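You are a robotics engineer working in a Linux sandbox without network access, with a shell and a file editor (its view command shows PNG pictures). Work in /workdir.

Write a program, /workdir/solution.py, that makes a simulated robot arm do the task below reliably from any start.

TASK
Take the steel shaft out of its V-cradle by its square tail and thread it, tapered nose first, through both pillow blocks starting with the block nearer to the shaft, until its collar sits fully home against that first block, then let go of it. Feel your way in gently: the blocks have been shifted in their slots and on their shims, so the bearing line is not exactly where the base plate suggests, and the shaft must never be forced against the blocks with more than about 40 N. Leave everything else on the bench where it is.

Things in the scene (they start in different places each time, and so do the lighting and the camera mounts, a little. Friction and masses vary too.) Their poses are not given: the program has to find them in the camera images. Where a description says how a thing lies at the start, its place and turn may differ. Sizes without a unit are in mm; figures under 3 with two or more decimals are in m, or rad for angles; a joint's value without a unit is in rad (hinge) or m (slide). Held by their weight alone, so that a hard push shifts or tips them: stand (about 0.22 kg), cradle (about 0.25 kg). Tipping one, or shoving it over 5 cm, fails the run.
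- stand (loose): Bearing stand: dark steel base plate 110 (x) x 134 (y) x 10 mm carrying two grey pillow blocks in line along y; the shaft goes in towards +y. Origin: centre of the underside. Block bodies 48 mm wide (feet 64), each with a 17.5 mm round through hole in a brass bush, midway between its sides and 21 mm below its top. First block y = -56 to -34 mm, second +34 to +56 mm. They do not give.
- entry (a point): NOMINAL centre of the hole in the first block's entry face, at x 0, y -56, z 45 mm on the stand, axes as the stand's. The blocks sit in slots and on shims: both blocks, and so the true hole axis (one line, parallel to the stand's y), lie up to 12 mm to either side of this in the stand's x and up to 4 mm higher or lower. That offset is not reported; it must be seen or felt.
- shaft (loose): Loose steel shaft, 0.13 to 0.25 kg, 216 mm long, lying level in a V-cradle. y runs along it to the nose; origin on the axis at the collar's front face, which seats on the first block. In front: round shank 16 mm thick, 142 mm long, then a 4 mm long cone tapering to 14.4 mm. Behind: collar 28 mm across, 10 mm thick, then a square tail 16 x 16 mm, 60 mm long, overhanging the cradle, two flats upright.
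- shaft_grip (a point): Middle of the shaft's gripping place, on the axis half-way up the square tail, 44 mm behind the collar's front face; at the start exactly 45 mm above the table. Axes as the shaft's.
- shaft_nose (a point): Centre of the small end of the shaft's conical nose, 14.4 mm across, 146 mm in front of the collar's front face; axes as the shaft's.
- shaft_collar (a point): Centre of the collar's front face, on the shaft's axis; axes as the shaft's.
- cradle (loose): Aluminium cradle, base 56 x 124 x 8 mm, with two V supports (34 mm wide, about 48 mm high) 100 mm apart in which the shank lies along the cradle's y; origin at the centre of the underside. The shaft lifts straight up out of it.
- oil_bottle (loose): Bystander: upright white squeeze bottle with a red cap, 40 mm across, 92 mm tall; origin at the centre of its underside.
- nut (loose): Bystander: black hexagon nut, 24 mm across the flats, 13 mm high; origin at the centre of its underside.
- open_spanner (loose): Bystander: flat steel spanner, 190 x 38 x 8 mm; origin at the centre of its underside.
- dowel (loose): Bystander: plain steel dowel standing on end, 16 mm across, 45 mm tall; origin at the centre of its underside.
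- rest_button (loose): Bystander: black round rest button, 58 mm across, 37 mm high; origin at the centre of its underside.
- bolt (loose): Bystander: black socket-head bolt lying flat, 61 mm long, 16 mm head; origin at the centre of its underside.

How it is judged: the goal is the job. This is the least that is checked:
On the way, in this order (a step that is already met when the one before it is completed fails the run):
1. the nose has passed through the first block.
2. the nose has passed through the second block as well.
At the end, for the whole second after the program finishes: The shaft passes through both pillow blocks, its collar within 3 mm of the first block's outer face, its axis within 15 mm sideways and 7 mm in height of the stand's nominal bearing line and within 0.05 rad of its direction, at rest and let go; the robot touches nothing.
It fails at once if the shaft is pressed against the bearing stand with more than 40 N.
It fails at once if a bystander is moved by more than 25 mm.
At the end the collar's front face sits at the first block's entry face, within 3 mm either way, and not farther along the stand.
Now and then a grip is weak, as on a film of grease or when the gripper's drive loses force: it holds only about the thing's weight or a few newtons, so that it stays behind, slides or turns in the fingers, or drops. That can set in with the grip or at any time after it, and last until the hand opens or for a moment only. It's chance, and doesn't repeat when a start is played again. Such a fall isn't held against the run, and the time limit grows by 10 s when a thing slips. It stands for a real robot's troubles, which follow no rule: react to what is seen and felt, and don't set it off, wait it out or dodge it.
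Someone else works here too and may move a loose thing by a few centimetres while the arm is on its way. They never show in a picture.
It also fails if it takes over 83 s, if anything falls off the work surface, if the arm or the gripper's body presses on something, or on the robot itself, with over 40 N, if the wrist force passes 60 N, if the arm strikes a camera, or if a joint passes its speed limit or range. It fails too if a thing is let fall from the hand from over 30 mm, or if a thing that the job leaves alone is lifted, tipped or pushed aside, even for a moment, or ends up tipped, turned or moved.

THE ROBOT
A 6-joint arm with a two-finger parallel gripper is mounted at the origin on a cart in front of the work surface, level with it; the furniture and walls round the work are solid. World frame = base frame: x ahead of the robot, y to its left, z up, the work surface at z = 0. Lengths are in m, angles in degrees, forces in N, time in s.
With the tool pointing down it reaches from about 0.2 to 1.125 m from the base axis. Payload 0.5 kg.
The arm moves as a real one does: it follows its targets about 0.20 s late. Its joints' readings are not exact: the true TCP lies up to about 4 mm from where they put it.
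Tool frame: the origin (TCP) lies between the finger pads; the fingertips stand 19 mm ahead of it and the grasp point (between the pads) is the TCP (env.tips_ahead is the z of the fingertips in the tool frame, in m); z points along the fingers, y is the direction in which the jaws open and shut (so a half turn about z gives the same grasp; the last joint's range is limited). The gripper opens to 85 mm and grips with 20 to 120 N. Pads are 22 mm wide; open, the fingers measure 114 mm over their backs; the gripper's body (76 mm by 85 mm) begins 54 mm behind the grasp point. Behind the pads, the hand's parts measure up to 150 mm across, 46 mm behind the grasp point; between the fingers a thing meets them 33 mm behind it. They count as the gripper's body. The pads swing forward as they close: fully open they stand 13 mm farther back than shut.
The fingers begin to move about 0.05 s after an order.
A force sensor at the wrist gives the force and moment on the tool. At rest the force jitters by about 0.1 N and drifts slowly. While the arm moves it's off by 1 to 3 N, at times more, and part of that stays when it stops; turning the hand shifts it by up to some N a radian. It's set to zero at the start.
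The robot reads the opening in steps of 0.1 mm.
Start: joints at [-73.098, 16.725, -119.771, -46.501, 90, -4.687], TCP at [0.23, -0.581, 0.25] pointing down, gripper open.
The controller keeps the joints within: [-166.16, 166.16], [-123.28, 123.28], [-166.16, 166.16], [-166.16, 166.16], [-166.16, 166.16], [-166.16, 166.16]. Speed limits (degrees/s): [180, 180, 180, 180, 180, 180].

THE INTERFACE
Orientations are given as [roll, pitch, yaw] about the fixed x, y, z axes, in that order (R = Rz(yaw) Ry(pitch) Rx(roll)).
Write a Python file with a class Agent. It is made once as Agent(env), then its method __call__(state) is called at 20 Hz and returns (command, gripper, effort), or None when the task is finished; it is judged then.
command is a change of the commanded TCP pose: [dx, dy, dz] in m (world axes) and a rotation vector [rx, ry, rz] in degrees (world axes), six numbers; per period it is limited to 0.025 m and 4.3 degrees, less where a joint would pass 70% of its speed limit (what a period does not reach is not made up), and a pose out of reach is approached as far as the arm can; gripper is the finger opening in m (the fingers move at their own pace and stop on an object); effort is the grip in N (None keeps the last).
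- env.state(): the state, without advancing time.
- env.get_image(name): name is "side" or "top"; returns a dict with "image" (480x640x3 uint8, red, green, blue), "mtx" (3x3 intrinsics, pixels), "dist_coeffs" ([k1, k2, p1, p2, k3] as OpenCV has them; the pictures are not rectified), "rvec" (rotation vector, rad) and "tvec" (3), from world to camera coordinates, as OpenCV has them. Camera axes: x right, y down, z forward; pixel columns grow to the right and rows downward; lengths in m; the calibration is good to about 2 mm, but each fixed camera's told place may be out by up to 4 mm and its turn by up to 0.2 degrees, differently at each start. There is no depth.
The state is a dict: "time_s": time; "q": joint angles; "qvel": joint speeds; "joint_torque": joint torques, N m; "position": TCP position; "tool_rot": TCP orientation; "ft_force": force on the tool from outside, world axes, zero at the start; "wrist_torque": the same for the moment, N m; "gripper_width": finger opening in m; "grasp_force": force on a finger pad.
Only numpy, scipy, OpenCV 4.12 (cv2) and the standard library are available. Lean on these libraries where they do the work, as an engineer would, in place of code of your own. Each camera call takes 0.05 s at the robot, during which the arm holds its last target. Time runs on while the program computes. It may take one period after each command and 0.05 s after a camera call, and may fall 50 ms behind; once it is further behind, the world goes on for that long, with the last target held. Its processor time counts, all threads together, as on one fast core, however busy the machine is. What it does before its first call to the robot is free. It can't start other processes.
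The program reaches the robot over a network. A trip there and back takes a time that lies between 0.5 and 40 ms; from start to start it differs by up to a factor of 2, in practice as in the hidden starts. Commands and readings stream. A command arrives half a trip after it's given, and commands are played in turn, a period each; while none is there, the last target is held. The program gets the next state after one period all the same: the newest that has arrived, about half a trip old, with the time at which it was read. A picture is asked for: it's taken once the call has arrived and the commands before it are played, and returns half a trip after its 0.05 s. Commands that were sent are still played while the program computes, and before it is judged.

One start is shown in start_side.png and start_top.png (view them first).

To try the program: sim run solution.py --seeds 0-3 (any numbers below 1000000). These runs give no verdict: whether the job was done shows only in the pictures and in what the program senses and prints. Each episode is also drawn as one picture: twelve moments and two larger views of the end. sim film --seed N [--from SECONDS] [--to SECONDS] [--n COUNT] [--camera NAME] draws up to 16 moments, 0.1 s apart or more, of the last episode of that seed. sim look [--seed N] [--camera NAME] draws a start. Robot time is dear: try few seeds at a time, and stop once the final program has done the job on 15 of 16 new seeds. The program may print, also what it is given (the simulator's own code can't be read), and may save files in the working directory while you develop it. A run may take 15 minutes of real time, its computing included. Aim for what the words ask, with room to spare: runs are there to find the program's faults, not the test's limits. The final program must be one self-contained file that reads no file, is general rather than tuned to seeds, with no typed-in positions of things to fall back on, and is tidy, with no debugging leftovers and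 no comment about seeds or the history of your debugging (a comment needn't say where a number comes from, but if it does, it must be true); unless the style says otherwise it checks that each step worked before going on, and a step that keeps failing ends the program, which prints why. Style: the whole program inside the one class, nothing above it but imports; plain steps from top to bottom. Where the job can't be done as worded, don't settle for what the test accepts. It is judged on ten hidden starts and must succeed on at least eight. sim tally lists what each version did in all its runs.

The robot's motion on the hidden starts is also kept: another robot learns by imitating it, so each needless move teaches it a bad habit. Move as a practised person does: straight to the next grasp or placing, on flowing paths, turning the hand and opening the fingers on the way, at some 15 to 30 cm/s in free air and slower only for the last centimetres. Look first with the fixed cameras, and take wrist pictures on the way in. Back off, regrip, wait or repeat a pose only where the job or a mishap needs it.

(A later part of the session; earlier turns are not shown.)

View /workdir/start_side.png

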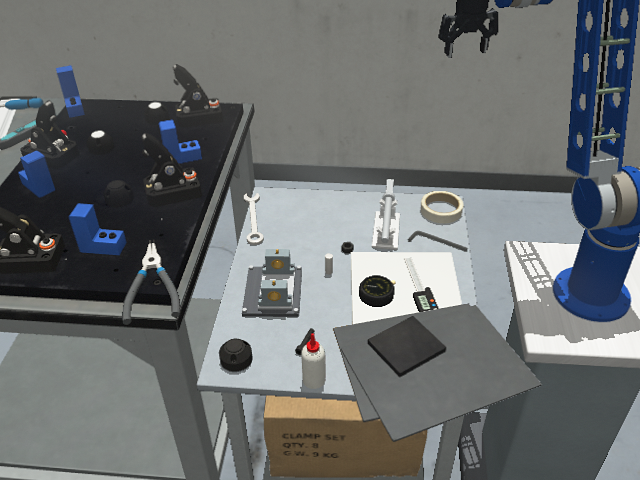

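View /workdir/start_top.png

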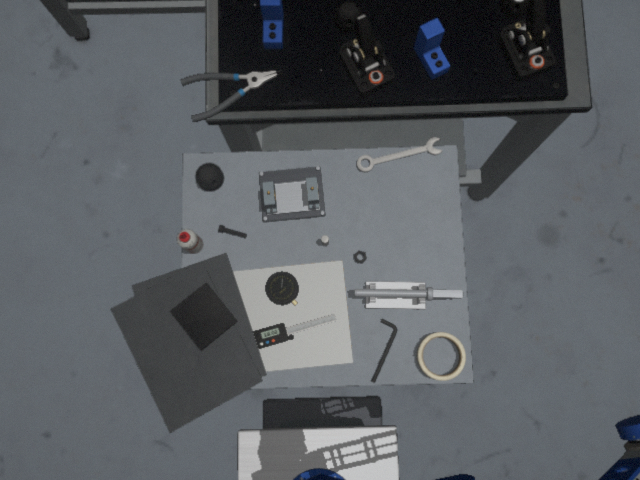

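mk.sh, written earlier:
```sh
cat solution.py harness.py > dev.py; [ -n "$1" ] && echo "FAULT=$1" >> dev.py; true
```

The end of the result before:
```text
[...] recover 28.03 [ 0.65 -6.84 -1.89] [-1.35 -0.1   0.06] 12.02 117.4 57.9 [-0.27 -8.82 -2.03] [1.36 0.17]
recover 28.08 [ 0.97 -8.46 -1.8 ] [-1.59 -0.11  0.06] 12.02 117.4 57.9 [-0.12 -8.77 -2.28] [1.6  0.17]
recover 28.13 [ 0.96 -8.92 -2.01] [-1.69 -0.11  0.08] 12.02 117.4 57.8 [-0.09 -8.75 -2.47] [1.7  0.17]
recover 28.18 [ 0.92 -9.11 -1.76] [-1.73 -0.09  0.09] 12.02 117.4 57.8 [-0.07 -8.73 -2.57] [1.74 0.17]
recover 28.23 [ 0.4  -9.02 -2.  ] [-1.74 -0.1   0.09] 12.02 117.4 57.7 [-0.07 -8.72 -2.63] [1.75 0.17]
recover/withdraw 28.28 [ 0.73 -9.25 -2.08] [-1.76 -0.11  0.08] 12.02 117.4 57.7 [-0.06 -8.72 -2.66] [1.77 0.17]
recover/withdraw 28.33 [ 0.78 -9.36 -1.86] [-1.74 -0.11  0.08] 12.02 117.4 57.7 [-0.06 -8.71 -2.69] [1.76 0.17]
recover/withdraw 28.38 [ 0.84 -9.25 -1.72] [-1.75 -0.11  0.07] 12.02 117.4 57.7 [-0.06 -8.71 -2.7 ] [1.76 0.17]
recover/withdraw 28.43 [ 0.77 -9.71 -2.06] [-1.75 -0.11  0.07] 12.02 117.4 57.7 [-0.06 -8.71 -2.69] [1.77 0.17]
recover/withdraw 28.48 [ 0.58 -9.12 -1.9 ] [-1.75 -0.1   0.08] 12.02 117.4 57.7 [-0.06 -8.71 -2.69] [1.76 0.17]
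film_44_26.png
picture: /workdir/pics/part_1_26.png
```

```bash
cd /workdir && cat -n solution.py | sed -n 1,420p
```

```bash
cd /workdir && cat -n solution.py | sed -n 421,900p; cat harness.py; cat mk.sh
```

View /workdir/pics/part_1_26.png

```text
     1	from collections import deque
     2	from functools import partial
     3	from itertools import combinations
     4	
     5	import cv2
     6	import numpy as np
     7	from scipy.interpolate import BPoly
     8	from scipy.spatial.transform import Rotation
     9	
    10	
    11	class Agent:
    12	    """Takes the shaft from its cradle and threads it through both pillow blocks.
    13	
    14	    The steps are generators: each `yield` is one control period. Units are m, rad, N.
    15	    A stand pose is (x, y, z of the middle of the bore line, yaw, sideways offset of the plate).
    16	    A shaft pose is (x, y, z of the gripping place, yaw, pitch).
    17	    "Depth" is how far the nose is past the first block's entry face.
    18	    """
    19	
    20	    class Mishap(Exception):
    21	        """A step did not work, but the job may still be saved."""
    22	
    23	    class Failure(Exception):
    24	        """The job cannot go on."""
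    25	
    26	    PERIOD = 0.05
    27	    X, Y, Z = np.eye(3)
    28	
    29	    COLLAR, NOSE = 0.044, 0.190         # ahead of the gripping place
    30	    NOSE_SEEN = NOSE + 0.0005           # where the nose's end appears in the pictures
    31	    ENTRY = 0.056                       # entry face, before the middle of the stand
    32	    SECOND, HOME = 0.090, 0.146         # depths of the second block and of the seated shaft
    33	    BLOCKS = np.array([[[-0.024, -0.056, -0.035], [0.024, -0.034, 0.021]],
    34	                       [[-0.024, 0.034, -0.035], [0.024, 0.056, 0.021]]])
    35	    AXIS_HEIGHT = 0.045                 # of the shaft in the cradle and of the nominal bore
    36	    LOWEST = 0.026                      # TCP height that keeps the fingertips off the table
    37	    OPEN, GRIP = 0.046, 120
    38	    SAG = 0.0055                        # pitch of the shaft in the pads under its own weight
    39	    LOOK = np.array([0, -0.045, 0.038])  # nose relative to the entry while both are measured
    40	
    41	    # Uncertainty of the held shaft: sideways, along, up, yaw, pitch.
    42	    FRESH_GRIP = np.array([0.01, 0.0008, 0.0004, 0.003, 0.004])
    43	    DOUBTFUL_GRIP = np.array([0.01, 0.0008, 0.001, 0.003, 0.05])
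    44	    CRADLED = np.array([0.01, 0.01, 0.0001, 0.1, 0.001])
    45	    STAND_DOUBT = np.array([0.02, 0.02, 0.003, 0.1, 0.01])
    46	
    47	    # How a shaft that is not held may lie: (height of the gripping place, pitch).
    48	    IN_CRADLE = [(AXIS_HEIGHT, 0)]
    49	    FALLEN = [(0.016, -0.042), (0.013, 0.02), (0.01, 0.09), (0.009, 0.2), (0.024, -0.08),
    50	              (0.035, -0.14), (0.048, -0.2), (0.06, -0.27)]
    51	    CLEAR_MATCH = 0.6
    52	
    53	    # Where the nose tries next when it meets a face instead of the hole:
    54	    # along the less certain of sideways and up, and along the other.
    55	    PROBES = 0.001 * np.array([[0, 0], [1.9, 0], [-1.9, 0], [0, 1.9], [0, -1.9], [3.7, 0], [-3.7, 0]])
    56	
    57	    # Kinds of model edge: any contrast, lighter inside, darker inside, brass inside, change of hue.
    58	    ANY, LIGHT, DARK, BRASS, HUE = range(5)
    59	
    60	    def __init__(self, env):
    61	        cv2.setNumThreads(1)
    62	        self.env = env
    63	        self.steps = self.run()
    64	        self.goal = None
    65	        self.opening, self.effort = 0.085, self.GRIP
    66	        self.holding, self.regrips = False, 0
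    67	        self.recent = deque(maxlen=6)
    68	        self.corrections = {"top": np.zeros(6), "side": np.zeros(6)}
    69	
    70	    def __call__(self, state):
    71	        self.read(state)
    72	        self.recent.append(np.r_[state["ft_force"], state["wrist_torque"]])
    73	        if self.goal is None:
    74	            self.goal = self.start = self.tcp
    75	            self.goal_turn = self.pointing_down(np.radians(state["tool_rot"][2]))
    76	        goal, turn = self.goal, self.goal_turn
    77	        try:
    78	            next(self.steps)
    79	        except StopIteration:
    80	            return None
    81	        except self.Failure as reason:
    82	            print(f"Stopped: {reason}.")
    83	            return None
    84	        rotation = (self.goal_turn * turn.inv()).as_rotvec(degrees=True)
    85	        return np.r_[self.goal - goal, rotation], self.opening, self.effort
    86	
    87	    # ------------------------------------------------------------------ the job
    88	
    89	    def run(self):
    90	        self.survey()
    91	        for attempt in range(8):
    92	            try:
    93	                if attempt:
    94	                    yield from self.recover()
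    95	                if not self.holding:
    96	                    yield from self.reach()
    97	                    yield from self.grasp()
    98	                if not self.in_stand():
    99	                    yield from self.line_up()
   100	                    yield from self.approach()
   101	                yield from self.thread()
   102	                yield from self.let_go()
   103	                self.check_home()
   104	                print("Done: the shaft is home.")
   105	                return
   106	            except self.Mishap as reason:
   107	                print(f"{self.state['time_s']:.1f} s: {reason}.")
   108	        raise self.Failure("too many mishaps")
   109	
   110	    def survey(self):
   111	        """Finds the stand and the shaft, and makes the two cameras agree on both."""
   112	        top, side = views = self.first_views = self.pictures()
   113	        hits = []
   114	        for stand in self.stands_from_bushes(side):
   115	            guesses = [np.r_[stand[:4], offset] for offset in np.arange(-0.012, 0.013, 0.002)]
   116	            hits.append((*self.search([top], self.stand_edges, guesses, 0.018)[0], stand))
   117	        if not hits:
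   118	            raise self.Failure("the stand's bushes are not in sight")
   119	        _, seen, stand = max(hits, key=lambda hit: hit[0])
   120	        top["correction"][:2] = stand[:2] - seen[:2]
   121	        stand[4] = seen[4]
   122	        (stand,), support = self.fit(views, [(self.stand_edges, stand, self.STAND_DOUBT)], calibrate=True)
   123	        if support < 0.4:
   124	            raise self.Failure("the stand does not look as expected")
   125	
   126	        middle = self.unproject(top, top["mtx"][:2, 2], self.AXIS_HEIGHT)[0]
   127	        score, shaft = 0, None
   128	        for sector in np.radians([0, 60, -60, 180, 120, -120]):
   129	            yaws = sector + np.arange(-0.55, 0.56, 0.05)
   130	            hit = self.find_shaft(views, middle, (0.28, 0.42), yaws, cradle=True)
   131	            if hit[0] > score:
   132	                score, shaft = hit
   133	            if score > self.CLEAR_MATCH:
   134	                break
   135	        if score < 0.4:
   136	            raise self.Failure("no shaft in sight")
   137	        parts = [(self.stand_edges, stand, self.STAND_DOUBT),
   138	                 (partial(self.shaft_edges, tail=True, cradle=True), shaft, self.CRADLED)]
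   139	        (self.stand, self.shaft), _ = self.fit(views, parts, calibrate=True)
   140	        self.lies, self.cradle = "cradle", self.shaft
   141	        if (self.stand[:3] - self.shaft[:3]) @ self.axes(self.stand[3])[:, 1] < 0:
   142	            self.stand = self.stand * [1, 1, 1, 1, -1] + [0, 0, 0, np.pi, 0]
   143	
   144	    def reach(self):
   145	        """Swoops down on the tail, with a last look on the way in case it has been moved."""
   146	        self.opening, self.effort = self.OPEN, self.GRIP
   147	        for _ in range(3):
   148	            place = np.r_[self.shaft[:2], max(self.shaft[2], self.LOWEST)]
   149	            turn = min((self.pointing_down(self.shaft[3] + quarter) for quarter in (-np.pi / 2, np.pi / 2)),
   150	                       key=lambda r: (r * self.goal_turn.inv()).magnitude())
   151	            height = max(self.goal[2] - place[2], 0.07) * self.Z
   152	            path = [(place + 0.85 * height, 1), (place + 0.5 * height, 1), (place, 1)]
   153	            checked, free = self.lies != "cradle", self.wrench()
   154	            for _ in self.glide(path, turn, 0.28, ease=0.18 if self.lies == "cradle" else 0.7):
   155	                if not checked and self.goal[2] - place[2] < 0.065:
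   156	                    checked, free = True, self.wrench()
   157	                    if self.shaft_has_moved():
   158	                        break
   159	                if (self.wrench(2) - free)[2] > 8:
   160	                    self.goal = self.tcp
   161	                    raise self.Mishap("the hand met something on the way down")
   162	                yield
   163	            else:
   164	                return
   165	            print("The shaft has been moved.")
   166	            self.find_again()
   167	        raise self.Mishap("the shaft keeps moving")
   168	
   169	    def grasp(self):
   170	        """Closes on the tail and notes how the shaft sits in the hand."""
   171	        yield from self.wait(0.15)
   172	        self.empty = self.wrench(3)
   173	        while self.opening > 0.012:
   174	            self.opening -= 0.005
   175	            yield
   176	        self.opening = 0
   177	        yield from self.wait(0.25)
   178	        self.width = self.state["gripper_width"]
   179	        self.picked, self.offset = self.goal, self.goal - self.tcp
   180	        self.note_grip(self.shaft - [0, 0, 0, 0, self.SAG])
   181	        self.in_hand[:, 1] = 0          # the jaws centre the tail and square it up
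   182	        self.unseen_yaw = self.held_pose()[3]
   183	        self.slipped = self.lies != "cradle"
   184	        self.doubt = self.DOUBTFUL_GRIP if self.slipped else self.FRESH_GRIP
   185	        self.holding, self.weight = True, None
   186	        self.measured = self.hopeless = False
   187	        if not self.pads_are_tight():
   188	            raise self.Mishap("the fingers have no proper hold of the tail")
   189	
   190	    def line_up(self):
   191	        """Carries the shaft to just before the stand and measures both there."""
   192	        for _ in range(4):
   193	            if self.measured:
   194	                return
   195	            place, turn = self.hand_at_bore(self.LOOK + 0.05 * self.slipped * self.Z)
   196	            above = self.goal + (0.055 if self.weight is None or self.slipped else 0) * self.Z
   197	            # Across first and forward last: a nose that slips then has less to fall on.
   198	            ahead = self.axes(self.stand[3])[:, 1]
   199	            behind = place - max((place - self.goal) @ ahead, 0) * ahead
   200	            yield from self.watched(self.glide([(above, 0), (above, 0), (behind, 1), (place, 1)], turn, 0.25))
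   201	            yield from self.watched(self.settle())
   202	            if not self.grip_is_sound():
   203	                raise self.Mishap("the hand no longer carries the shaft")
   204	            views = self.pictures()
   205	            self.measure_stand(views)
   206	            self.measure_held_shaft(views)
   207	            correction = (self.hand_at_bore(self.LOOK)[1] * self.goal_turn.inv()).magnitude()
   208	            self.measured = np.linalg.norm(self.nose() - self.LOOK) < 0.045 and correction < 0.06
   209	        self.hopeless = not self.measured
   210	        if self.hopeless:
   211	            raise self.Mishap("the shaft does not come into line")
   212	
   213	    def approach(self):
   214	        """Curves onto the bore line."""
   215	        path = [(self.hand_at_bore(depth * self.Y)[0], 1) for depth in (-0.04, -0.032, -0.016)]
   216	        yield from self.watched(self.glide(path, self.hand_at_bore(self.LOOK)[1], 0.15, end_speed=0.03))
   217	
   218	    def thread(self):
   219	        """Feeds the shaft in until the collar seats, probing round a hole that it misses."""
   220	        aim, depth = np.zeros(3), max(self.nose()[1], -0.016)
   221	        self.free = self.wrench()
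   222	        if depth < 0:
   223	            _, depth = yield from self.feed(aim, depth, 0, -0.008)
   224	            self.check_stand()
   225	        probes = self.PROBES if self.doubt is self.FRESH_GRIP else self.PROBES[:, ::-1]
   226	        for face, tries in ((0, 7), (self.SECOND, 5)):
   227	            centre = aim
   228	            for sideways, up in probes[:tries]:
   229	                aim = centre + [sideways, 0, up]
   230	                blocked, depth = yield from self.feed(aim, depth, face, face + 0.006)
   231	                if not blocked:
   232	                    break
   233	                print(f"{self.state['time_s']:.1f} s: the nose has met a block; feeling for the hole.")
   234	                depth = face - (0.008 if face else 0.004)
   235	                yield from self.glide([(self.hand_at_bore(aim + depth * self.Y)[0], 1)], self.goal_turn, 0.04)
   236	                yield from self.wait(0.35)
   237	                self.check_stand()
   238	                if face == 0 and not self.grip_is_sound():
   239	                    self.note_slip()
   240	            else:
   241	                self.hopeless = True
   242	                raise self.Mishap("the nose does not find the hole")
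   243	            if face == 0:
   244	                self.check_stand()
   245	        seated, _ = yield from self.feed(aim, depth, self.HOME, self.HOME + 0.028)
   246	        if not seated:
   247	            self.hopeless = True
   248	            raise self.Mishap("the collar does not seat")
   249	
   250	    def feed(self, aim, depth, face, end):
   251	        """Advances along the bore, slowly near `face`, until the nose is at `end` or is stopped.
   252	
   253	        Returns whether it was stopped at the face, and the commanded depth.
   254	        """
   255	        level, speed, paused, resisted, tilted = self.wrench(3), 0.03, 0, 0, 0
   256	        while self.nose()[1] < end:
   257	            nose, bore = self.nose(), self.axes(self.stand[3])
   258	            if not 0.011 < self.state["gripper_width"] < 0.02:
   259	                raise self.Mishap("the shaft has left the fingers")
   260	            if nose[1] < -0.004:
   261	                self.check_grip()
   262	            if nose[1] < face - 0.003:
   263	                level += 0.2 * (self.wrench(1) - level)
   264	                if face == 0:
   265	                    self.free = level.copy()
   266	
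   267	            force = (self.wrench(2) - self.free)[:3] @ bore
   268	            rise = (level - self.wrench(2))[:3] @ bore[:, 1]
   269	            resisted = resisted + 1 if rise > 4 or np.linalg.norm(force) > 12 else 0
   270	            if resisted > 5:
   271	                if nose[1] < face - 0.006:
   272	                    self.hopeless, self.measured = self.in_stand(), False
   273	                    raise self.Mishap("the shaft binds")
   274	                if nose[1] > face + 0.003:      # the tail has slid back between the pads
   275	                    self.in_hand[0] -= (nose[1] - face) * self.in_hand[1]
   276	                return True, depth
   277	
   278	            # Give way to side forces. With a doubtful grip, a force up or down in the first
   279	            # block means that the tail is not where it was thought to be; the nose is.
   280	            wanted = np.clip((face - 0.002 - depth) / 0.2, 0.013, 0.055)
   281	            strain = (force - force.clip(-2, 2)).clip(-3, 3) * [1, 0, 1]
   282	            if self.doubt is self.DOUBTFUL_GRIP and 0.025 < nose[1] < self.SECOND and abs(tilted) < 0.09:
   283	                strain[2], lift = 0, np.clip(force[2] - np.clip(force[2], -0.8, 0.8), -3, 3)
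   284	                self.tilt_about_nose(0.001 * lift)
   285	                tilted += 0.001 * lift
   286	                wanted *= np.clip(1 - abs(lift) / np.clip(40 * (face - depth), 0.4, 2), 0.05, 1)
   287	            aim += 0.00004 * strain
   288	
   289	            # The joints stick for a moment when they reverse: steer against it, and
   290	            # do not enter until the nose really is on the line.
   291	            error = (aim - nose) * [1, 0, 1]
   292	            if face == 0 and -0.004 < depth < 0.003 and np.linalg.norm(error) > 0.0006 + 0.00002 * paused:
   293	                wanted, paused = 0, paused + 1
   294	            speed = 0 if resisted else min(wanted, speed + 0.012)
   295	            depth += speed * self.PERIOD
   296	            self.step_towards(*self.hand_at_bore(aim + 0.6 * error.clip(-0.0015, 0.0015) + depth * self.Y))
   297	            yield
   298	        return False, depth
   299	
   300	    def let_go(self):
   301	        """Opens the hand and lifts it clear."""
   302	        self.shaft = self.held_pose()
   303	        self.lies = "stand" if self.in_stand() else "loose"
   304	        self.holding, self.opening = False, self.OPEN
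   305	        for _ in range(20):
   306	            yield
   307	            if self.state["gripper_width"] > 0.03:
   308	                break
   309	        else:
   310	            raise self.Failure("the hand does not open")
   311	        above = self.goal + 0.06 * self.Z
   312	        back = above + 0.04 * self.Z - 0.04 * self.axes(self.shaft[3])[:, 1]
   313	        yield from self.glide([(above, 0), (back, 0)], self.goal_turn, 0.25, ease=0.05)
   314	        yield from self.wait(0.15)
   315	
   316	    def check_home(self):
   317	        if self.find_in_stand() < self.HOME - 0.003:
   318	            raise self.Mishap("the collar is not home")
   319	
   320	    # ------------------------------------------------------------------ mishaps
   321	
   322	    def recover(self):
   323	        """Ends with the shaft either soundly held, or released and found again."""
   324	        between_pads = self.holding and self.state["gripper_width"] > 0.011
   325	        if between_pads and self.weight is None and self.regrips < 2 and np.linalg.norm(self.goal - self.picked) < 0.01:
   326	            self.regrips += 1           # the shaft has not left its place
   327	            self.goal, self.opening, self.holding = self.picked, 0.034, False
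   328	            yield from self.wait(0.2)
   329	            yield from self.grasp()
   330	            return
   331	        yield from self.wait(0.3)
   332	        to_cradle = False
   333	        if self.holding and self.state["gripper_width"] > 0.011:
   334	            yield from self.withdraw()
   335	            if not self.in_stand():
   336	                self.width = self.state["gripper_width"]
   337	                sound = self.weight is not None and self.grip_is_sound()
   338	                if sound and not self.hopeless:
   339	                    return
   340	                to_cradle = sound or np.linalg.norm((self.held_pose() - self.cradle)[:2]) < 0.05
   341	                yield from self.put_down(to_cradle)
   342	        if self.holding:
   343	            yield from self.let_go()
   344	        if self.lies == "stand":
   345	            self.find_in_stand()
   346	            return
   347	        if not to_cradle:
   348	            clear = self.goal + 0.3 * (self.start - self.goal)
   349	            yield from self.glide([(np.r_[self.goal[:2], 0.16], 0), (np.r_[clear[:2], 0.2], 0)], self.goal_turn, 0.25, ease=0.05)
   350	            yield from self.wait(0.2)
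   351	        self.find_again()
   352	
   353	    def withdraw(self):
   354	        """Draws the nose straight back from the stand, unless both blocks already carry the shaft."""
   355	        nose = self.nose()
   356	        if -0.012 < nose[1] < self.SECOND + 0.015 and np.hypot(*nose[::2]) < 0.06:
   357	            back = self.goal - (nose[1] + 0.025) * self.axes(self.stand[3])[:, 1]
   358	            yield from self.glide([(back, 0)], self.goal_turn, 0.06)
   359	            yield from self.wait(0.3)
   360	
   361	    def put_down(self, to_cradle):
   362	        """Lowers the shaft into the cradle, or onto the table below the hand."""
   363	        if to_cradle:
   364	            place, turn = self.hand_for(self.cradle[:3], self.axes(self.cradle[3]))
   365	            height = max(self.goal[2], place[2] + min(np.linalg.norm((place - self.goal)[:2]), 0.08))
   366	            path = [(np.r_[self.goal[:2], height], 0)] + [(np.r_[place[:2], height], 1)] * 2 + [(place, 1)]
   367	        else:
   368	            # The nose is on the table already: the hand moves back so as not to push it along.
   369	            back = self.NOSE - np.sqrt(self.NOSE ** 2 - min(self.goal[2], 0.15) ** 2)
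   370	            place = np.r_[self.goal[:2] - back * self.axes(self.held_pose()[3])[:2, 1], self.LOWEST]
   371	            turn = self.pointing_down(self.goal_turn.as_euler("xyz")[2])
   372	            path = [(np.r_[place[:2], (self.goal[2] + place[2]) / 2], 1), (place, 1)]
   373	        free = self.wrench()
   374	        for _ in self.glide(path, turn, 0.2, ease=0.6):
   375	            if self.goal[2] - place[2] < 0.04:
   376	                self.effort = 60        # lets the tail turn in the pads once the nose is down
   377	            if (self.wrench(2) - free)[2] > 9:
   378	                self.goal = self.tcp + self.offset
   379	                break
   380	            yield
   381	        yield from self.wait(0.25)
   382	
   383	    def watched(self, motion):
   384	        """Runs a motion with the shaft in the hand, and stops it if the shaft slips or strikes."""
   385	        for _ in motion:
   386	            if self.weight is not None:
   387	                self.check_grip()
   388	            elif self.tcp[2] - self.picked[2] > 0.025:
   389	                if self.load(3) < 0.045:
   390	                    raise self.Mishap("the shaft has not come up with the hand")
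   391	                self.weight = self.usual_load = self.load(3)
   392	            elif not self.pads_are_tight():
   393	                raise self.Mishap("the grip has weakened")
   394	            yield
   395	
   396	    def check_grip(self):
   397	        jolt = abs(self.load(1) - self.usual_load) > 0.15
   398	        lighter = self.load(6) < self.usual_load - max(0.7 * self.weight, 0.07)
   399	        if jolt or lighter or not self.pads_are_tight():
   400	            self.note_slip()
   401	        self.usual_load += 0.05 * (self.load(1) - self.usual_load)
   402	
   403	    def note_slip(self):
   404	        self.hopeless = self.slipped
   405	        self.slipped, self.measured, self.doubt = True, False, self.DOUBTFUL_GRIP
   406	        raise self.Mishap("the shaft has slipped")
   407	
   408	    def check_stand(self):
   409	        before = self.stand
   410	        self.measure_stand(self.pictures(["side"]))
   411	        if np.linalg.norm((self.stand - before) * [1, 1, 0, 0.056, 0]) > 0.003:
   412	            raise self.Mishap("the stand has been moved")
   413	
   414	    def pads_are_tight(self):
   415	        width = self.state["gripper_width"]
   416	        return 0.011 < width < 0.0175 and abs(width - self.width) < 0.00025 and self.state["grasp_force"] > 0.7 * self.GRIP
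   417	
   418	    def grip_is_sound(self):
   419	        return self.pads_are_tight() and self.load(4) > self.usual_load - max(0.3 * self.weight, 0.045)
   420
```

```text
   421	    # ------------------------------------------------------------------ sensing and geometry
   422	
   423	    def read(self, state):
   424	        self.state = state
   425	        self.tcp = np.array(state["position"])
   426	        self.turn = Rotation.from_euler("xyz", state["tool_rot"], degrees=True)
   427	
   428	    def wrench(self, samples=6):
   429	        return np.mean(list(self.recent)[-samples:], axis=0)
   430	
   431	    def load(self, samples):
   432	        """The nose-down moment that the shaft puts on the wrist, less what comes of tilting the hand."""
   433	        across, ahead, _ = self.axes(self.held_pose()[3]).T
   434	        return -(self.wrench(samples) - self.empty)[3:] @ across - 1.0 * self.turn.apply(self.Z) @ ahead
   435	
   436	    def note_grip(self, pose):
   437	        """Stores the gripping place and the shaft's direction in the tool frame."""
   438	        self.in_hand = self.turn.inv().apply([pose[:3] - self.tcp, self.axes(*pose[3:])[:, 1]])
   439	
   440	    def tilt_about_nose(self, angle):
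   441	        pose = self.held_pose()
   442	        shift = self.axes(*pose[3:])[:, 1] - self.axes(pose[3], pose[4] + angle)[:, 1]
   443	        self.note_grip(pose + np.r_[self.NOSE * shift, 0, angle])
   444	
   445	    def held_pose(self):
   446	        place, axis = self.turn.apply(self.in_hand)
   447	        return np.r_[self.tcp + place, np.arctan2(-axis[0], axis[1]), np.arcsin(axis[2].clip(-1, 1))]
   448	
   449	    def nose(self):
   450	        """The held shaft's nose relative to the entry: sideways, depth, up."""
   451	        nose = self.tcp + self.turn.apply(self.in_hand[0] + self.NOSE * self.in_hand[1])
   452	        return (nose - self.stand[:3]) @ self.axes(self.stand[3]) + self.ENTRY * self.Y
   453	
   454	    def in_stand(self):
   455	        nose = self.nose()
   456	        return nose[1] > 0.01 and np.hypot(*nose[::2]) < 0.012
   457	
   458	    def hand_for(self, place, axes):
   459	        """The hand pose to command for the held shaft to have its gripping place and axes there."""
   460	        axis = self.in_hand[1] / np.linalg.norm(self.in_hand[1])
   461	        across = np.cross(axis, -self.Z)
   462	        across /= np.linalg.norm(across)
   463	        turn = Rotation.from_matrix(axes @ np.array([across, axis, np.cross(across, axis)]))
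   464	        return place - turn.apply(self.in_hand[0]) + self.offset, turn
   465	
   466	    def hand_at_bore(self, nose):
   467	        """The same for the shaft to be parallel to the bore, with its nose there relative to the entry."""
   468	        bore = self.axes(self.stand[3])
   469	        return self.hand_for(self.stand[:3] + bore @ (nose - (self.ENTRY + self.NOSE) * self.Y), bore)
   470	
   471	    @staticmethod
   472	    def axes(yaw, pitch=0.0):
   473	        cy, sy, cp, sp = np.cos(yaw), np.sin(yaw), np.cos(pitch), np.sin(pitch)
   474	        return np.array([[cy, -sy * cp, sy * sp], [sy, cy * cp, -cy * sp], [0, sp, cp]])
   475	
   476	    @staticmethod
   477	    def pointing_down(yaw):
   478	        return Rotation.from_euler("xyz", [np.pi, 0, yaw])
   479	
   480	    # ------------------------------------------------------------------ motion
   481	
   482	    def glide(self, path, turn, speed, ease=0.12, end_speed=0.01, acceleration=0.6):
   483	        """Follows a Bezier curve; `path` lists its control points as (position, share of the turn).
   484	
   485	        Near the end the speed falls to `end_speed` with the time constant `ease`.
   486	        """
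   487	        first = self.goal_turn
   488	        rotation = (turn * first.inv()).as_rotvec()
   489	        control = np.array([np.r_[point, share] for point, share in [(self.goal, 0), *path]])
   490	        curve = BPoly(control[:, None], [0, 1])(np.linspace(0, 1, 121))
   491	        chords = np.diff(curve * [1, 1, 1, 0.25 * np.linalg.norm(rotation)], axis=0)
   492	        length = np.linalg.norm(chords, axis=1) + 1e-9
   493	        along = np.r_[0, np.cumsum(length)]
   494	        bend = np.linalg.norm(np.diff(chords / length[:, None], axis=0), axis=1) / length[1:]
   495	        limit = np.r_[0.01, np.sqrt(acceleration / (bend + 1e-6)), speed]
   496	        limit = np.minimum(limit.clip(0.01, speed), end_speed + (along[-1] - along) / ease)
   497	        pace = np.sqrt((limit ** 2 + 2 * acceleration * abs(along[:, None] - along)).min(axis=1))
   498	        times = np.r_[0, np.cumsum(2 * length / (pace[1:] + pace[:-1]))]
   499	        for time in np.linspace(0, times[-1], int(times[-1] / self.PERIOD) + 2)[1:]:
   500	            point = np.array([np.interp(time, times, column) for column in curve.T])
   501	            self.goal, self.goal_turn = point[:3], Rotation.from_rotvec(point[3] * rotation) * first
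   502	            yield
   503	
   504	    def step_towards(self, place, turn):
   505	        """One period's move towards a pose, at a limited pace."""
   506	        rotation = (turn * self.goal_turn.inv()).as_rotvec()
   507	        self.goal = self.goal + (place - self.goal).clip(-0.003, 0.003)
   508	        self.goal_turn = Rotation.from_rotvec(rotation.clip(-0.015, 0.015)) * self.goal_turn
   509	
   510	    def wait(self, seconds):
   511	        for _ in range(round(seconds / self.PERIOD)):
   512	            yield
   513	
   514	    def settle(self):
   515	        """Lets the arm catch up with its target."""
   516	        for _ in range(16):
   517	            before = self.tcp
   518	            yield
   519	            if np.linalg.norm(self.tcp - before) < 0.00015 and np.linalg.norm(self.goal - self.tcp) < 0.005:
   520	                return
   521	
   522	    # ------------------------------------------------------------------ finding things
   523	
   524	    def stands_from_bushes(self, side):
   525	        """Rough stand poses from pairs of brass patches as far apart as the bushes."""
   526	        brass = cv2.inRange(cv2.cvtColor(side["image"], cv2.COLOR_RGB2HSV), (13, 65, 35), (33, 255, 255))
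   527	        _, _, stats, centres = cv2.connectedComponentsWithStats(brass)
   528	        points = [self.unproject(side, centre, self.AXIS_HEIGHT)[0]
   529	                  for centre, area in zip(centres, stats[:, cv2.CC_STAT_AREA]) if 30 < area < 200]
   530	        points.sort(key=lambda point: np.linalg.norm(point - side["eye"]))
   531	        for near, far in combinations(points, 2):
   532	            if abs(np.linalg.norm(near - far) - self.SECOND) < 0.008:
   533	                axis = (near - far) / np.linalg.norm(near - far)    # the camera sees each bush's nearer end
   534	                yield np.r_[(near + far) / 2 - 0.011 * axis, np.arctan2(-axis[0], axis[1]), 0]
   535	
   536	    def measure_stand(self, views):
   537	        """Updates the stand's place and turn; the blocks' offset on the plate is known by now."""
   538	        doubt = self.STAND_DOUBT * [1, 1, 0.01, 1, 0.01]
   539	        (stand,), support = self.fit(views, [(self.stand_edges, self.stand, doubt)], reaches=(2, 1.25))
   540	        if support < 0.55 or np.linalg.norm((stand - self.stand)[:2]) > 0.002:
   541	            guesses = [self.stand + [0, 0, 0, twist, 0] for twist in np.arange(-0.32, 0.33, 0.04)]
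   542	            _, stand = self.search(views, self.stand_edges, guesses, 0.07)[0]
   543	            (stand,), support = self.fit(views, [(self.stand_edges, stand, doubt)], reaches=(2, 1.5, 1.25))
   544	            if support < 0.35:
   545	                raise self.Failure("the stand is not to be found")
   546	        self.stand = stand
   547	
   548	    def measure_held_shaft(self, views):
   549	        """Corrects the shaft's pose in the hand, chiefly from the flat end of its nose."""
   550	        expected = self.held_pose()
   551	        guesses = [expected - [0, 0, 0, 0, drop] for drop in (np.arange(-0.15, 0.5, 0.03) if self.slipped else [0])]
   552	        _, rough = self.search(views, partial(self.shaft_edges, rough=True), guesses, 0.012)[0]
   553	
   554	        # The cameras' offset from the robot stays put while the hand turns, so an error
   555	        # that now shows sideways was partly along the shaft when it was gripped.
   556	        heading = expected[3] - np.arctan(np.sin(expected[3] - self.unseen_yaw))
   557	        sideways = (rough - expected)[:3] @ self.axes(expected[3])[:, 0]
   558	        pitch = rough[4] if self.slipped else expected[4] - 0.05
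   559	        guesses = np.array([np.r_[expected[:3] + (sideways + shift) * self.axes(heading)[:, 0], expected[3], pitch + tilt]
   560	                            for shift in np.arange(-0.006, 0.0061, 0.001) for tilt in np.arange(-0.1, 0.101, 0.005)])
   561	        scores = self.nose_end_scores(views[1], guesses)
   562	        unturned = abs(guesses[:, 4] - expected[4]) < 0.013
   563	        best = np.argmax(scores + (0.03 if self.slipped else 0.15) * unturned)
   564	        if scores[best] < 0.3:
   565	            self.note_slip()
   566	        seen = guesses[best]
   567	        if not unturned[best]:
   568	            self.doubt = self.DOUBTFUL_GRIP
   569	        elif self.doubt is self.FRESH_GRIP:
   570	            seen[4] = expected[4]
   571	        (pose,), _ = self.fit(views, [(self.shaft_edges, seen, self.doubt)], reaches=(1.5, 1.25), heading=heading)
   572	        self.note_grip(pose)
   573	        self.unseen_yaw, self.slipped = pose[3], False
   574	
   575	    def nose_end_scores(self, view, poses):
   576	        """For each shaft pose, how well the picture shows the nose's end there: a rim round an even face."""
   577	        rim = self.arc(self.NOSE_SEEN, 0.0072, 0, np.pi, 10, self.NOSE_SEEN * self.Y)[:, :9].reshape(-1, 3, 3)
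   578	        flat = self.project(view, np.vstack([rim @ self.axes(*pose[3:]).T + pose[:3] for pose in poses]))
   579	        _, offsets, confidence = self.locate_edges(view, flat, self.ANY, 1)
   580	        rims = (confidence * np.exp(-(offsets / 0.5) ** 2)).reshape(len(poses), -1).mean(axis=1)
   581	        inner = (0.55 * flat[:, 0] + 0.45 * flat[:, 2]).reshape(len(poses), -1, 2).astype(np.float32)
   582	        face = cv2.remap(view["rgb"], inner, None, cv2.INTER_LINEAR)[..., 1]
   583	        return rims - 0.01 * face.std(axis=1).clip(0, 20)
   584	
   585	    def find_shaft(self, views, centre, radius, yaws, cradle):
   586	        """Scans for the shaft's middle round `centre`, then looks closer at the best places.
   587	
   588	        Returns a score and a pose.
   589	        """
   590	        attitudes = self.IN_CRADLE if cradle else self.FALLEN
   591	        bare = partial(self.shaft_edges, rough=True, tail=True)
   592	        guesses = [np.r_[centre[:2] - 0.08 * self.axes(yaw)[:2, 1], attitudes[0][0], yaw, attitudes[0][1]]
   593	                   for yaw in yaws]
   594	        # Only the top view keeps its look wherever the cradle stands and however high the shaft lies.
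   595	        scan = self.search(views if cradle else views[:1],
   596	                           lambda pose, view: bare(pose, view, cradle=cradle and view is views[0]),
   597	                           guesses, radius, cell=0.003, peaks=4)
   598	        places, hits = [], []
   599	        for _, pose in scan:
   600	            if any(np.linalg.norm((pose - other) * [1, 1, 0, 0.2, 0]) < 0.022 for other in places):
   601	                continue
   602	            places.append(pose)
   603	            variants = [np.r_[pose[:2], height, pose[3] + twist, pitch]
   604	                        for height, pitch in attitudes for twist in (-0.025, 0, 0.025)]
   605	            score, pose = self.search(views, partial(bare, cradle=cradle), variants, 0.02)[0]
   606	            if not cradle:              # what looked like this at the start is something else
   607	                score -= 0.5 * max(self.search(self.first_views, bare, [pose], 0.004)[0][0], 0)
   608	            hits.append((score, pose))
   609	            if score > self.CLEAR_MATCH or len(hits) == 12:
   610	                break
   611	        return max(hits, key=lambda hit: hit[0])
   612	
   613	    def shaft_has_moved(self):
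   614	        score, seen = self.search(self.pictures(["side"]),
   615	                                  partial(self.shaft_edges, rough=True, tail=True, cradle=True),
   616	                                  [self.shaft + [0, 0, 0, twist, 0] for twist in (-0.06, 0, 0.06)], 0.06)[0]
   617	        return score < 0.25 or np.linalg.norm((seen - self.shaft)[:2]) > 0.007 or abs(seen[3] - self.shaft[3]) > 0.01
   618	
   619	    def find_again(self):
   620	        """Looks for the shaft in the cradle, and failing that round the place where it was lost."""
   621	        views = self.pictures()
   622	        bare = partial(self.shaft_edges, tail=True)
   623	        hits = []
   624	        for last, cradle in ((self.cradle, True), (self.shaft, False)):
   625	            centre = last[:3] + 0.08 * self.axes(last[3])[:, 1]
   626	            yaws = last[3] + np.arange(-1, 1.01, 0.05) * (0.6 if cradle else 1)
   627	            hits.append(self.find_shaft(views, centre, 0.08 if cradle else 0.16, yaws, cradle))
   628	            if hits[0][0] > self.CLEAR_MATCH - 0.05:
   629	                break
   630	        cradle = len(hits) == 1 or hits[0][0] > max(hits[1][0] + 0.1, 0.45)
   631	        score, pose = hits[0 if cradle else 1]
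   632	        if score < 0.25:
   633	            raise self.Failure("the shaft is not to be found")
   634	        pose = self.search(views, partial(bare, rough=True), [pose], 0.016)[0][1]
   635	        doubt = self.CRADLED if cradle else np.array([0.01, 0.01, 0.001, 0.1, 0.008])
   636	        (self.shaft,), _ = self.fit(views, [(bare, pose, doubt)], reaches=(2, 1.5, 1.25))
   637	        self.lies = "cradle" if cradle else "loose"
   638	        if cradle:
   639	            self.cradle = self.shaft
   640	
   641	    def find_in_stand(self):
   642	        """Finds the released shaft along the bore line and returns its depth."""
   643	        views = self.pictures()
   644	        self.measure_stand(views)
   645	        bore = self.axes(self.stand[3])
   646	        last = (self.shaft[:3] - self.stand[:3]) @ bore[:, 1] + self.ENTRY + self.NOSE
   647	        guesses = []
   648	        for depth in np.arange(last - 0.028, min(last + 0.01, self.HOME + 0.003), 0.001):
   649	            pitch = 0.068 if depth < self.SECOND else 0      # the play in one block lets the tail sink
   650	            sink = 0.0007 if pitch == 0 else pitch * (self.NOSE + 0.011 - depth)
   651	            place = self.stand[:3] + bore @ [0, depth - self.ENTRY - self.NOSE, -sink]
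   652	            guesses.append(np.r_[place, self.stand[3], pitch])
   653	        scores, poses = zip(*self.search(views, partial(self.shaft_edges, rough=True, tail=True), guesses, 0))
   654	        scores = scores + self.nose_end_scores(views[1], poses)
   655	        self.shaft = poses[scores.argmax()]
< truncated lines 236-311 >
...dges.append(self.line((-0.006, -0.07, 0.008), (0.006, -0.07, 0.008), 1, (0, 0, 0.008), weight=2))
   732	        if rough:
   733	            edges.append(self.arc(nose, 0.0072, facing, 0.7, 2, 0 * Y, self.LIGHT, 4))
   734	        if eye[1] - nose > 0.4 * np.linalg.norm(eye):
   735	            edges.append(self.arc(nose, 0.0072, facing, np.pi, 10, nose * Y, weight=0.5 if rough else 2))
   736	        edges = np.vstack(edges)
   737	        points = edges[:, :9].reshape(-1, 3, 3) + self.COLLAR * Y
   738	        return lambda p: points @ self.axes(*p[3:]).T + p[:3], edges[:, 9].astype(int), edges[:, 10]
   739	
   740	    def line(self, start, end, pieces, inside, kind=ANY, weight=1):
   741	        return self.chain(np.linspace(start, end, pieces + 1), inside, kind, weight)
   742	
   743	    def arc(self, y, radius, middle, half_angle, pieces, inside, kind=ANY, weight=1):
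   744	        """Part of a circle round the y axis, as chords that lie on it on average."""
   745	        angles = np.linspace(middle - half_angle, middle + half_angle, pieces + 1)
   746	        radius /= 1 - (2 * half_angle / pieces) ** 2 / 12
   747	        points = np.column_stack([radius * np.cos(angles), np.full(pieces + 1, y), radius * np.sin(angles)])
   748	        return self.chain(points, inside, kind, weight)
   749	
   750	    @staticmethod
   751	    def chain(points, inside, kind, weight):
   752	        edges = np.empty((len(points) - 1, 11))
   753	        edges[:, :3], edges[:, 3:6], edges[:, 6:] = points[:-1], points[1:], (*inside, kind, weight)
   754	        return edges
   755	
   756	    @staticmethod
   757	    def visible(edges, eye, boxes):
   758	        """Leaves out the edges that a box hides from the eye."""
   759	        ends = edges[:, :6].reshape(-1, 2, 3)
   760	        keep = np.ones(len(edges), bool)
   761	        for corners in boxes:
   762	            crossings = (corners[:, None, None] - ends) / (eye - ends)
   763	            enter, leave = crossings.min(axis=0).max(axis=2), crossings.max(axis=0).min(axis=2)
   764	            keep &= ~((enter < leave) & (leave > 0.002)).any(axis=1)
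   765	        return edges[keep]
   766	
   767	    # ------------------------------------------------------------------ cameras and model matching
   768	
   769	    def pictures(self, names=("top", "side")):
   770	        views = [dict(self.env.get_image(name), correction=self.corrections[name]) for name in names]
   771	        self.read(self.env.state())
   772	        for view in views:
   773	            view["rgb"] = view["image"].astype(np.float32)
   774	            view["rotation"] = cv2.Rodrigues(view["rvec"])[0]
   775	            view["eye"] = -view["rotation"].T @ view["tvec"]
   776	        return views
   777	
   778	    @staticmethod
   779	    def project(view, points, nudge=0):
   780	        """World points to pixels. The view's correction is a shift and a turn of the camera."""
   781	        correction = view["correction"] + nudge
   782	        local = (points - view["eye"] - correction[:3]) @ (cv2.Rodrigues(correction[3:])[0] @ view["rotation"]).T
   783	        x, y = local[..., 0] / local[..., 2], local[..., 1] / local[..., 2]
   784	        k1, k2, p1, p2, k3 = view["dist_coeffs"]
   785	        r2 = x * x + y * y
   786	        gain = 1 + r2 * (k1 + r2 * (k2 + r2 * k3)) + 2 * (p1 * y + p2 * x)
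   787	        return np.stack([x * gain + p2 * r2, y * gain + p1 * r2], axis=-1) @ view["mtx"][:2, :2].T + view["mtx"][:2, 2]
   788	
   789	    @staticmethod
   790	    def unproject(view, pixels, height):
   791	        pixels = np.array(pixels, float).reshape(-1, 1, 2)
   792	        rays = cv2.convertPointsToHomogeneous(cv2.undistortPoints(pixels, view["mtx"], view["dist_coeffs"]))[:, 0]
   793	        rays = rays @ cv2.Rodrigues(view["correction"][3:])[0] @ view["rotation"]
   794	        eye = view["eye"] + view["correction"][:3]
   795	        return eye + rays * (height - eye[2]) / rays[:, 2:]
   796	
   797	    @staticmethod
   798	    def inward_normals(flat):
   799	        """Unit normals of model edges laid out in two dimensions."""
   800	        normals = (flat[:, 1] - flat[:, 0])[:, ::-1] * [1, -1]
   801	        side = np.where(((flat[:, 2] - flat[:, 0]) * normals).sum(axis=1) < 0, -1, 1)
   802	        return normals * (side / np.linalg.norm(normals, axis=1))[:, None]
   803	
   804	    def search(self, views, model, poses, radius, cell=0.002, peaks=1):
   805	        """Slides each pose over the table by up to `radius`, matching edge directions.
   806	
   807	        Returns (score, shifted pose) for the best `peaks` places of every pose, the highest first.
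   808	        """
   809	        poses = np.array(poses)
   810	        height = poses[0, 2]
   811	        steps = np.rint(np.broadcast_to(radius, 2) / cell).astype(int)
   812	        totals = [0] * len(poses)
   813	        for view in views:
   814	            eye = view["eye"] + view["correction"][:3]
   815	            models = [model(pose, view) for pose in poses]
   816	            flats = [place(pose) - eye for (place, _, _), pose in zip(models, poses)]
   817	            flats = [(eye + rays * (height - eye[2]) / rays[..., 2:])[..., :2] for rays in flats]
   818	            corners = np.vstack(flats)[:, :2].reshape(-1, 2)
   819	            origin = poses[0, :2] + (np.floor((corners.min(axis=0) - poses[0, :2]) / cell) - steps - 2) * cell
   820	            size = ((corners.max(axis=0) - origin) / cell).astype(int) + steps + 4
   821	            field = self.direction_field(view, origin, size, cell, height)
   822	            for i, (flat, (_, kind, weight)) in enumerate(zip(flats, models)):
   823	                nx, ny = self.inward_normals(flat).T
   824	                either, signed = kind == self.ANY, 1.0 * (kind == self.LIGHT) - (kind == self.DARK)
   825	                values = np.column_stack([either * (nx * nx - ny * ny), either * 2 * nx * ny, signed * nx, signed * ny])
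   826	                dots = np.linspace(flat[:, 0], flat[:, 1], 11)[1::2]
   827	                dots = np.rint((dots - origin) / cell).astype(int)
   828	                low, high = dots.min(axis=(0, 1)), dots.max(axis=(0, 1)) + 1
   829	                template = np.zeros((*(high - low)[::-1], 4), np.float32)
   830	                np.add.at(template, (dots[..., 1] - low[1], dots[..., 0] - low[0]),
   831	                          values * weight[:, None] / (len(dots) * weight.clip(0).sum()))
   832	                window = field[low[1] - steps[1]:high[1] + steps[1], low[0] - steps[0]:high[0] + steps[0]]
   833	                totals[i] += cv2.matchTemplate(window, template, cv2.TM_CCORR) / len(views)
   834	        hits = []
   835	        for pose, total in zip(poses, totals):
   836	            for _ in range(peaks):
   837	                _, score, _, at = cv2.minMaxLoc(total)
   838	                hits.append((score, pose + np.r_[(at - steps) * cell, 0, 0, 0]))
   839	                cv2.circle(total, at, round(0.04 / cell), -1, cv2.FILLED)
   840	        return sorted(hits, key=lambda hit: -hit[0])
   841	
   842	    def direction_field(self, view, origin, size, cell, height):
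   843	        """Edge directions, without and with sign, of the picture laid onto a level plane."""
   844	        x, y = np.meshgrid(*(origin[i] + cell * np.arange(0, size[i] + 8, 8) for i in (0, 1)))
   845	        pixels = self.project(view, np.dstack([x, y, np.full_like(x, height)])).astype(np.float32)
   846	        pixels = cv2.warpAffine(pixels, 8 * np.eye(2, 3), tuple(size))
   847	        grey = cv2.remap(view["rgb"], pixels, None, cv2.INTER_LINEAR, borderMode=cv2.BORDER_REPLICATE)[..., 1]
   848	        gx, gy = cv2.Sobel(grey, -1, 1, 0, scale=0.25), cv2.Sobel(grey, -1, 0, 1, scale=0.25)
   849	        strength = np.sqrt(gx * gx + gy * gy + 10 ** 2)
   850	        gx, gy = gx / strength, gy / strength
   851	        return cv2.merge([gx * gx - gy * gy, 2 * gx * gy, gx, gy])
   852	
   853	    def locate_edges(self, view, flat, kind, reach):
   854	        """Finds each model edge in the picture within `reach` pixels: normals, offsets, confidences."""
   855	        normals, rows = self.inward_normals(flat), np.arange(len(flat))
   856	        offsets = np.arange(-reach - 1.25, reach + 1.26, 0.25)
   857	        along = np.linspace(flat[:, 0], flat[:, 1], 17, axis=1)[:, 1::2]
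   858	        grid = along[:, :, None] + offsets[:, None] * normals[:, None, None]
   859	        samples = cv2.remap(view["rgb"], grid.reshape(len(flat), -1, 2).astype(np.float32), None,
   860	                            cv2.INTER_CUBIC, borderMode=cv2.BORDER_REPLICATE)
   861	        profile = samples.reshape(*grid.shape[:3], 3).mean(axis=1)
   862	        slope = profile[:, 6:-2] - profile[:, 2:-6]
   863	        hue = profile / (profile.sum(axis=2, keepdims=True) + 1)
   864	        response = np.stack([np.linalg.norm(slope, axis=2) / 3 ** 0.5, slope.mean(axis=2), -slope.mean(axis=2),
   865	                             0.4 * (slope[..., 0] - slope[..., 2]),
   866	                             3000 * np.linalg.norm(hue[:, 8:] - hue[:, :-8], axis=2)])[kind, rows].clip(0)
   867	        before, here, after, offsets = response[:, :-2], response[:, 1:-1], response[:, 2:], offsets[5:-5]
   868	        merit = (here >= before) * (here > after) * np.sqrt(here) * np.exp(-(offsets / reach) ** 2)
   869	        best = merit.argmax(axis=1)
   870	        before, here, after = before[rows, best], here[rows, best], after[rows, best]
   871	        fraction = (0.125 * (before - after) / np.minimum(before - 2 * here + after, -1e-6)).clip(-0.25, 0.25)
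   872	        confidence = (merit.max(axis=1) > 0) * here ** 2 / (here ** 2 + 10 ** 2)
   873	        return normals, offsets[best] + fraction, confidence
   874	
   875	    def fit(self, views, parts, reaches=(3, 2, 1.5, 1.25), calibrate=False, heading=0):
   876	        """Robust Gauss-Newton fit of models to the edges in the pictures.
   877	
   878	        Each part is (model, first pose, its uncertainty in axes turned by `heading`). With
   879	        `calibrate` the cameras' corrections are fitted too. Returns the poses and the share
   880	        of the model edges that the pictures bear out.
   881	        """
   882	        count = 5 * len(parts)
   883	        camera_doubt = np.tile([0.0025] * 3 + [0.002] * 3, len(views) * calibrate)
   884	        prior = np.concatenate([pose for _, pose, _ in parts] + [0 * camera_doubt])
   885	        whiten = np.diag(1 / np.concatenate([doubt for _, _, doubt in parts] + [camera_doubt]))
   886	        whiten[:3, :3] = whiten[:3, :3] @ self.axes(heading).T
   887	        stiffness = whiten.T @ whiten
   888	        poses = prior[:count].reshape(-1, 5).copy()
   889	        for reach in reaches:
   890	            blocks = []
   891	            for v, view in enumerate(views):
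   892	                for i, pose in enumerate(poses):
   893	                    place, kind, weight = parts[i][0](pose, view)
   894	                    flat = self.project(view, place(pose))
   895	                    normals, offsets, confidence = self.locate_edges(view, flat, kind, reach)
   896	                    weight = weight * np.minimum(np.linalg.norm(flat[:, 1] - flat[:, 0], axis=1) / 5, 1)
   897	                    columns = np.r_[5 * i:5 * i + 5, count + 6 * v:count + 6 * v + 6 * calibrate]
   898	                    jacobian = np.zeros((len(flat), len(prior)))
   899	                    for column, nudge in zip(columns, 1e-5 * np.eye(11)):
   900	                        moved = self.project(view, place(pose + nudge[:5]), nudge[5:]) - flat

import pickle,time,traceback
Base=Agent
FAULT=None; STOP=81
class EnvTap:
    def __init__(s,env,a): s.env=env; s.a=a
    def get_image(s,n):
        c=s.env.get_image(n); s.a.pics.append((s.a.phase,n,c,s.a.state['time_s'])); return c
    def state(s):
        st=s.env.state(); s.a.pic_states.append((len(s.a.pics),st)); return s.a.fake(st)
class Agent(Base):
    def __init__(s,env):
        s.log=[]; s.pics=[]; s.pic_states=[]; s.phase='survey'; s.ev=[]; s.f0=None; s.fdone=False; s.active=False; s.tg=None
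        super().__init__(EnvTap(env,s)); np.set_printoptions(suppress=True,precision=2,linewidth=200)
    def say(s,*a): print(f"   [{s.state['time_s']:.1f}]",*a)
    def fake(s,st):
        if s.active and FAULT.get('grease',True): st=dict(st,grasp_force=117.,gripper_width=s.wfake if st['gripper_width']>.011 else st['gripper_width'])
        return st
    def measure_held_shaft(s,V):
        k=s.nose(); s.ev.append(('held',len(s.pics),dict(stand=s.stand.copy(),in_hand=s.in_hand.copy(),unseen_yaw=s.unseen_yaw,doubt=s.doubt,slipped=s.slipped,state=s.state,corrections={a:b.copy() for a,b in s.corrections.items()})))
        super().measure_held_shaft(V); s.say('held: corr',(s.nose()-k)*1e3,'pitch',round(np.degrees(s.held_pose()[4]),2),'fresh',s.doubt is s.FRESH_GRIP,'weight',round(s.weight,3),'load',round(s.load(4),3))
    def find_in_stand(s):
        d=super().find_in_stand(); s.say('seen depth',round(d*1e3,1),'stand moved',(s.stand-s.stand0)[[0,1,3]]*[1e3,1e3,57.3]); return d
    def find_again(s):
        super().find_again(); s.say('found',s.lies,s.shaft*[1e3,1e3,1e3,57.3,57.3])
    def survey(s):
        super().survey(); s.stand0=s.stand.copy()
    def feed(s,aim,depth,face,end):
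        i=len(s.log); r=yield from super().feed(aim,depth,face,end)
        F=np.array([l[1]['ft_force'] for l in s.log[i:]]+[s.state['ft_force']])-s.free[:3]
        s.say('feed',face,r[0],'nose',s.nose()*1e3,'aim',aim*1e3,'Fmax',np.abs(F@s.axes(s.stand[3])).max(0)); return r
    def __call__(s,st):
        try: r=super().__call__(s.fake(st))
        except Exception: traceback.print_exc(); print(traceback.format_exc()); r=None
        g=s.steps; names=[]
        while getattr(g,'gi_yieldfrom',None) is not None: g=g.gi_yieldfrom; names.append(g.__name__)
        s.phase='/'.join(n for n in names[:2] if n not in('glide','watched','wait')) or 'end'
        s.log.append((s.phase,st,s.goal.copy(),s.goal_turn.as_rotvec(),s.opening,s.nose() if s.holding else None,(s.load(1),s.usual_load) if s.holding and s.weight else None))
        if st['time_s']>STOP: r=None; s.say('harness stop')
        if r is None:
            name=f'logs/r_{time.time_ns()%10**12}.pkl'; pickle.dump((s.log,s.pics,s.pic_states,s.ev),open(name,'wb')); print('  ',name); return None
        if FAULT and not s.fdone:
            if s.holding and s.tg is None: s.tg=st['time_s']
            if s.f0 is None and s.holding and FAULT['when'](s,st): s.f0=st['time_s']; s.active=True; s.wfake=st['gripper_width']; s.say('FAULT on')
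            if s.active and (st['time_s']-s.f0>FAULT['for'] or s.opening>.02): s.active=False; s.fdone=True; s.say('FAULT off')
            if s.active: return r[0],FAULT['width'],20
        return r
cat solution.py harness.py > dev.py; [ -n "$1" ] && echo "FAULT=$1" >> dev.py; true
```

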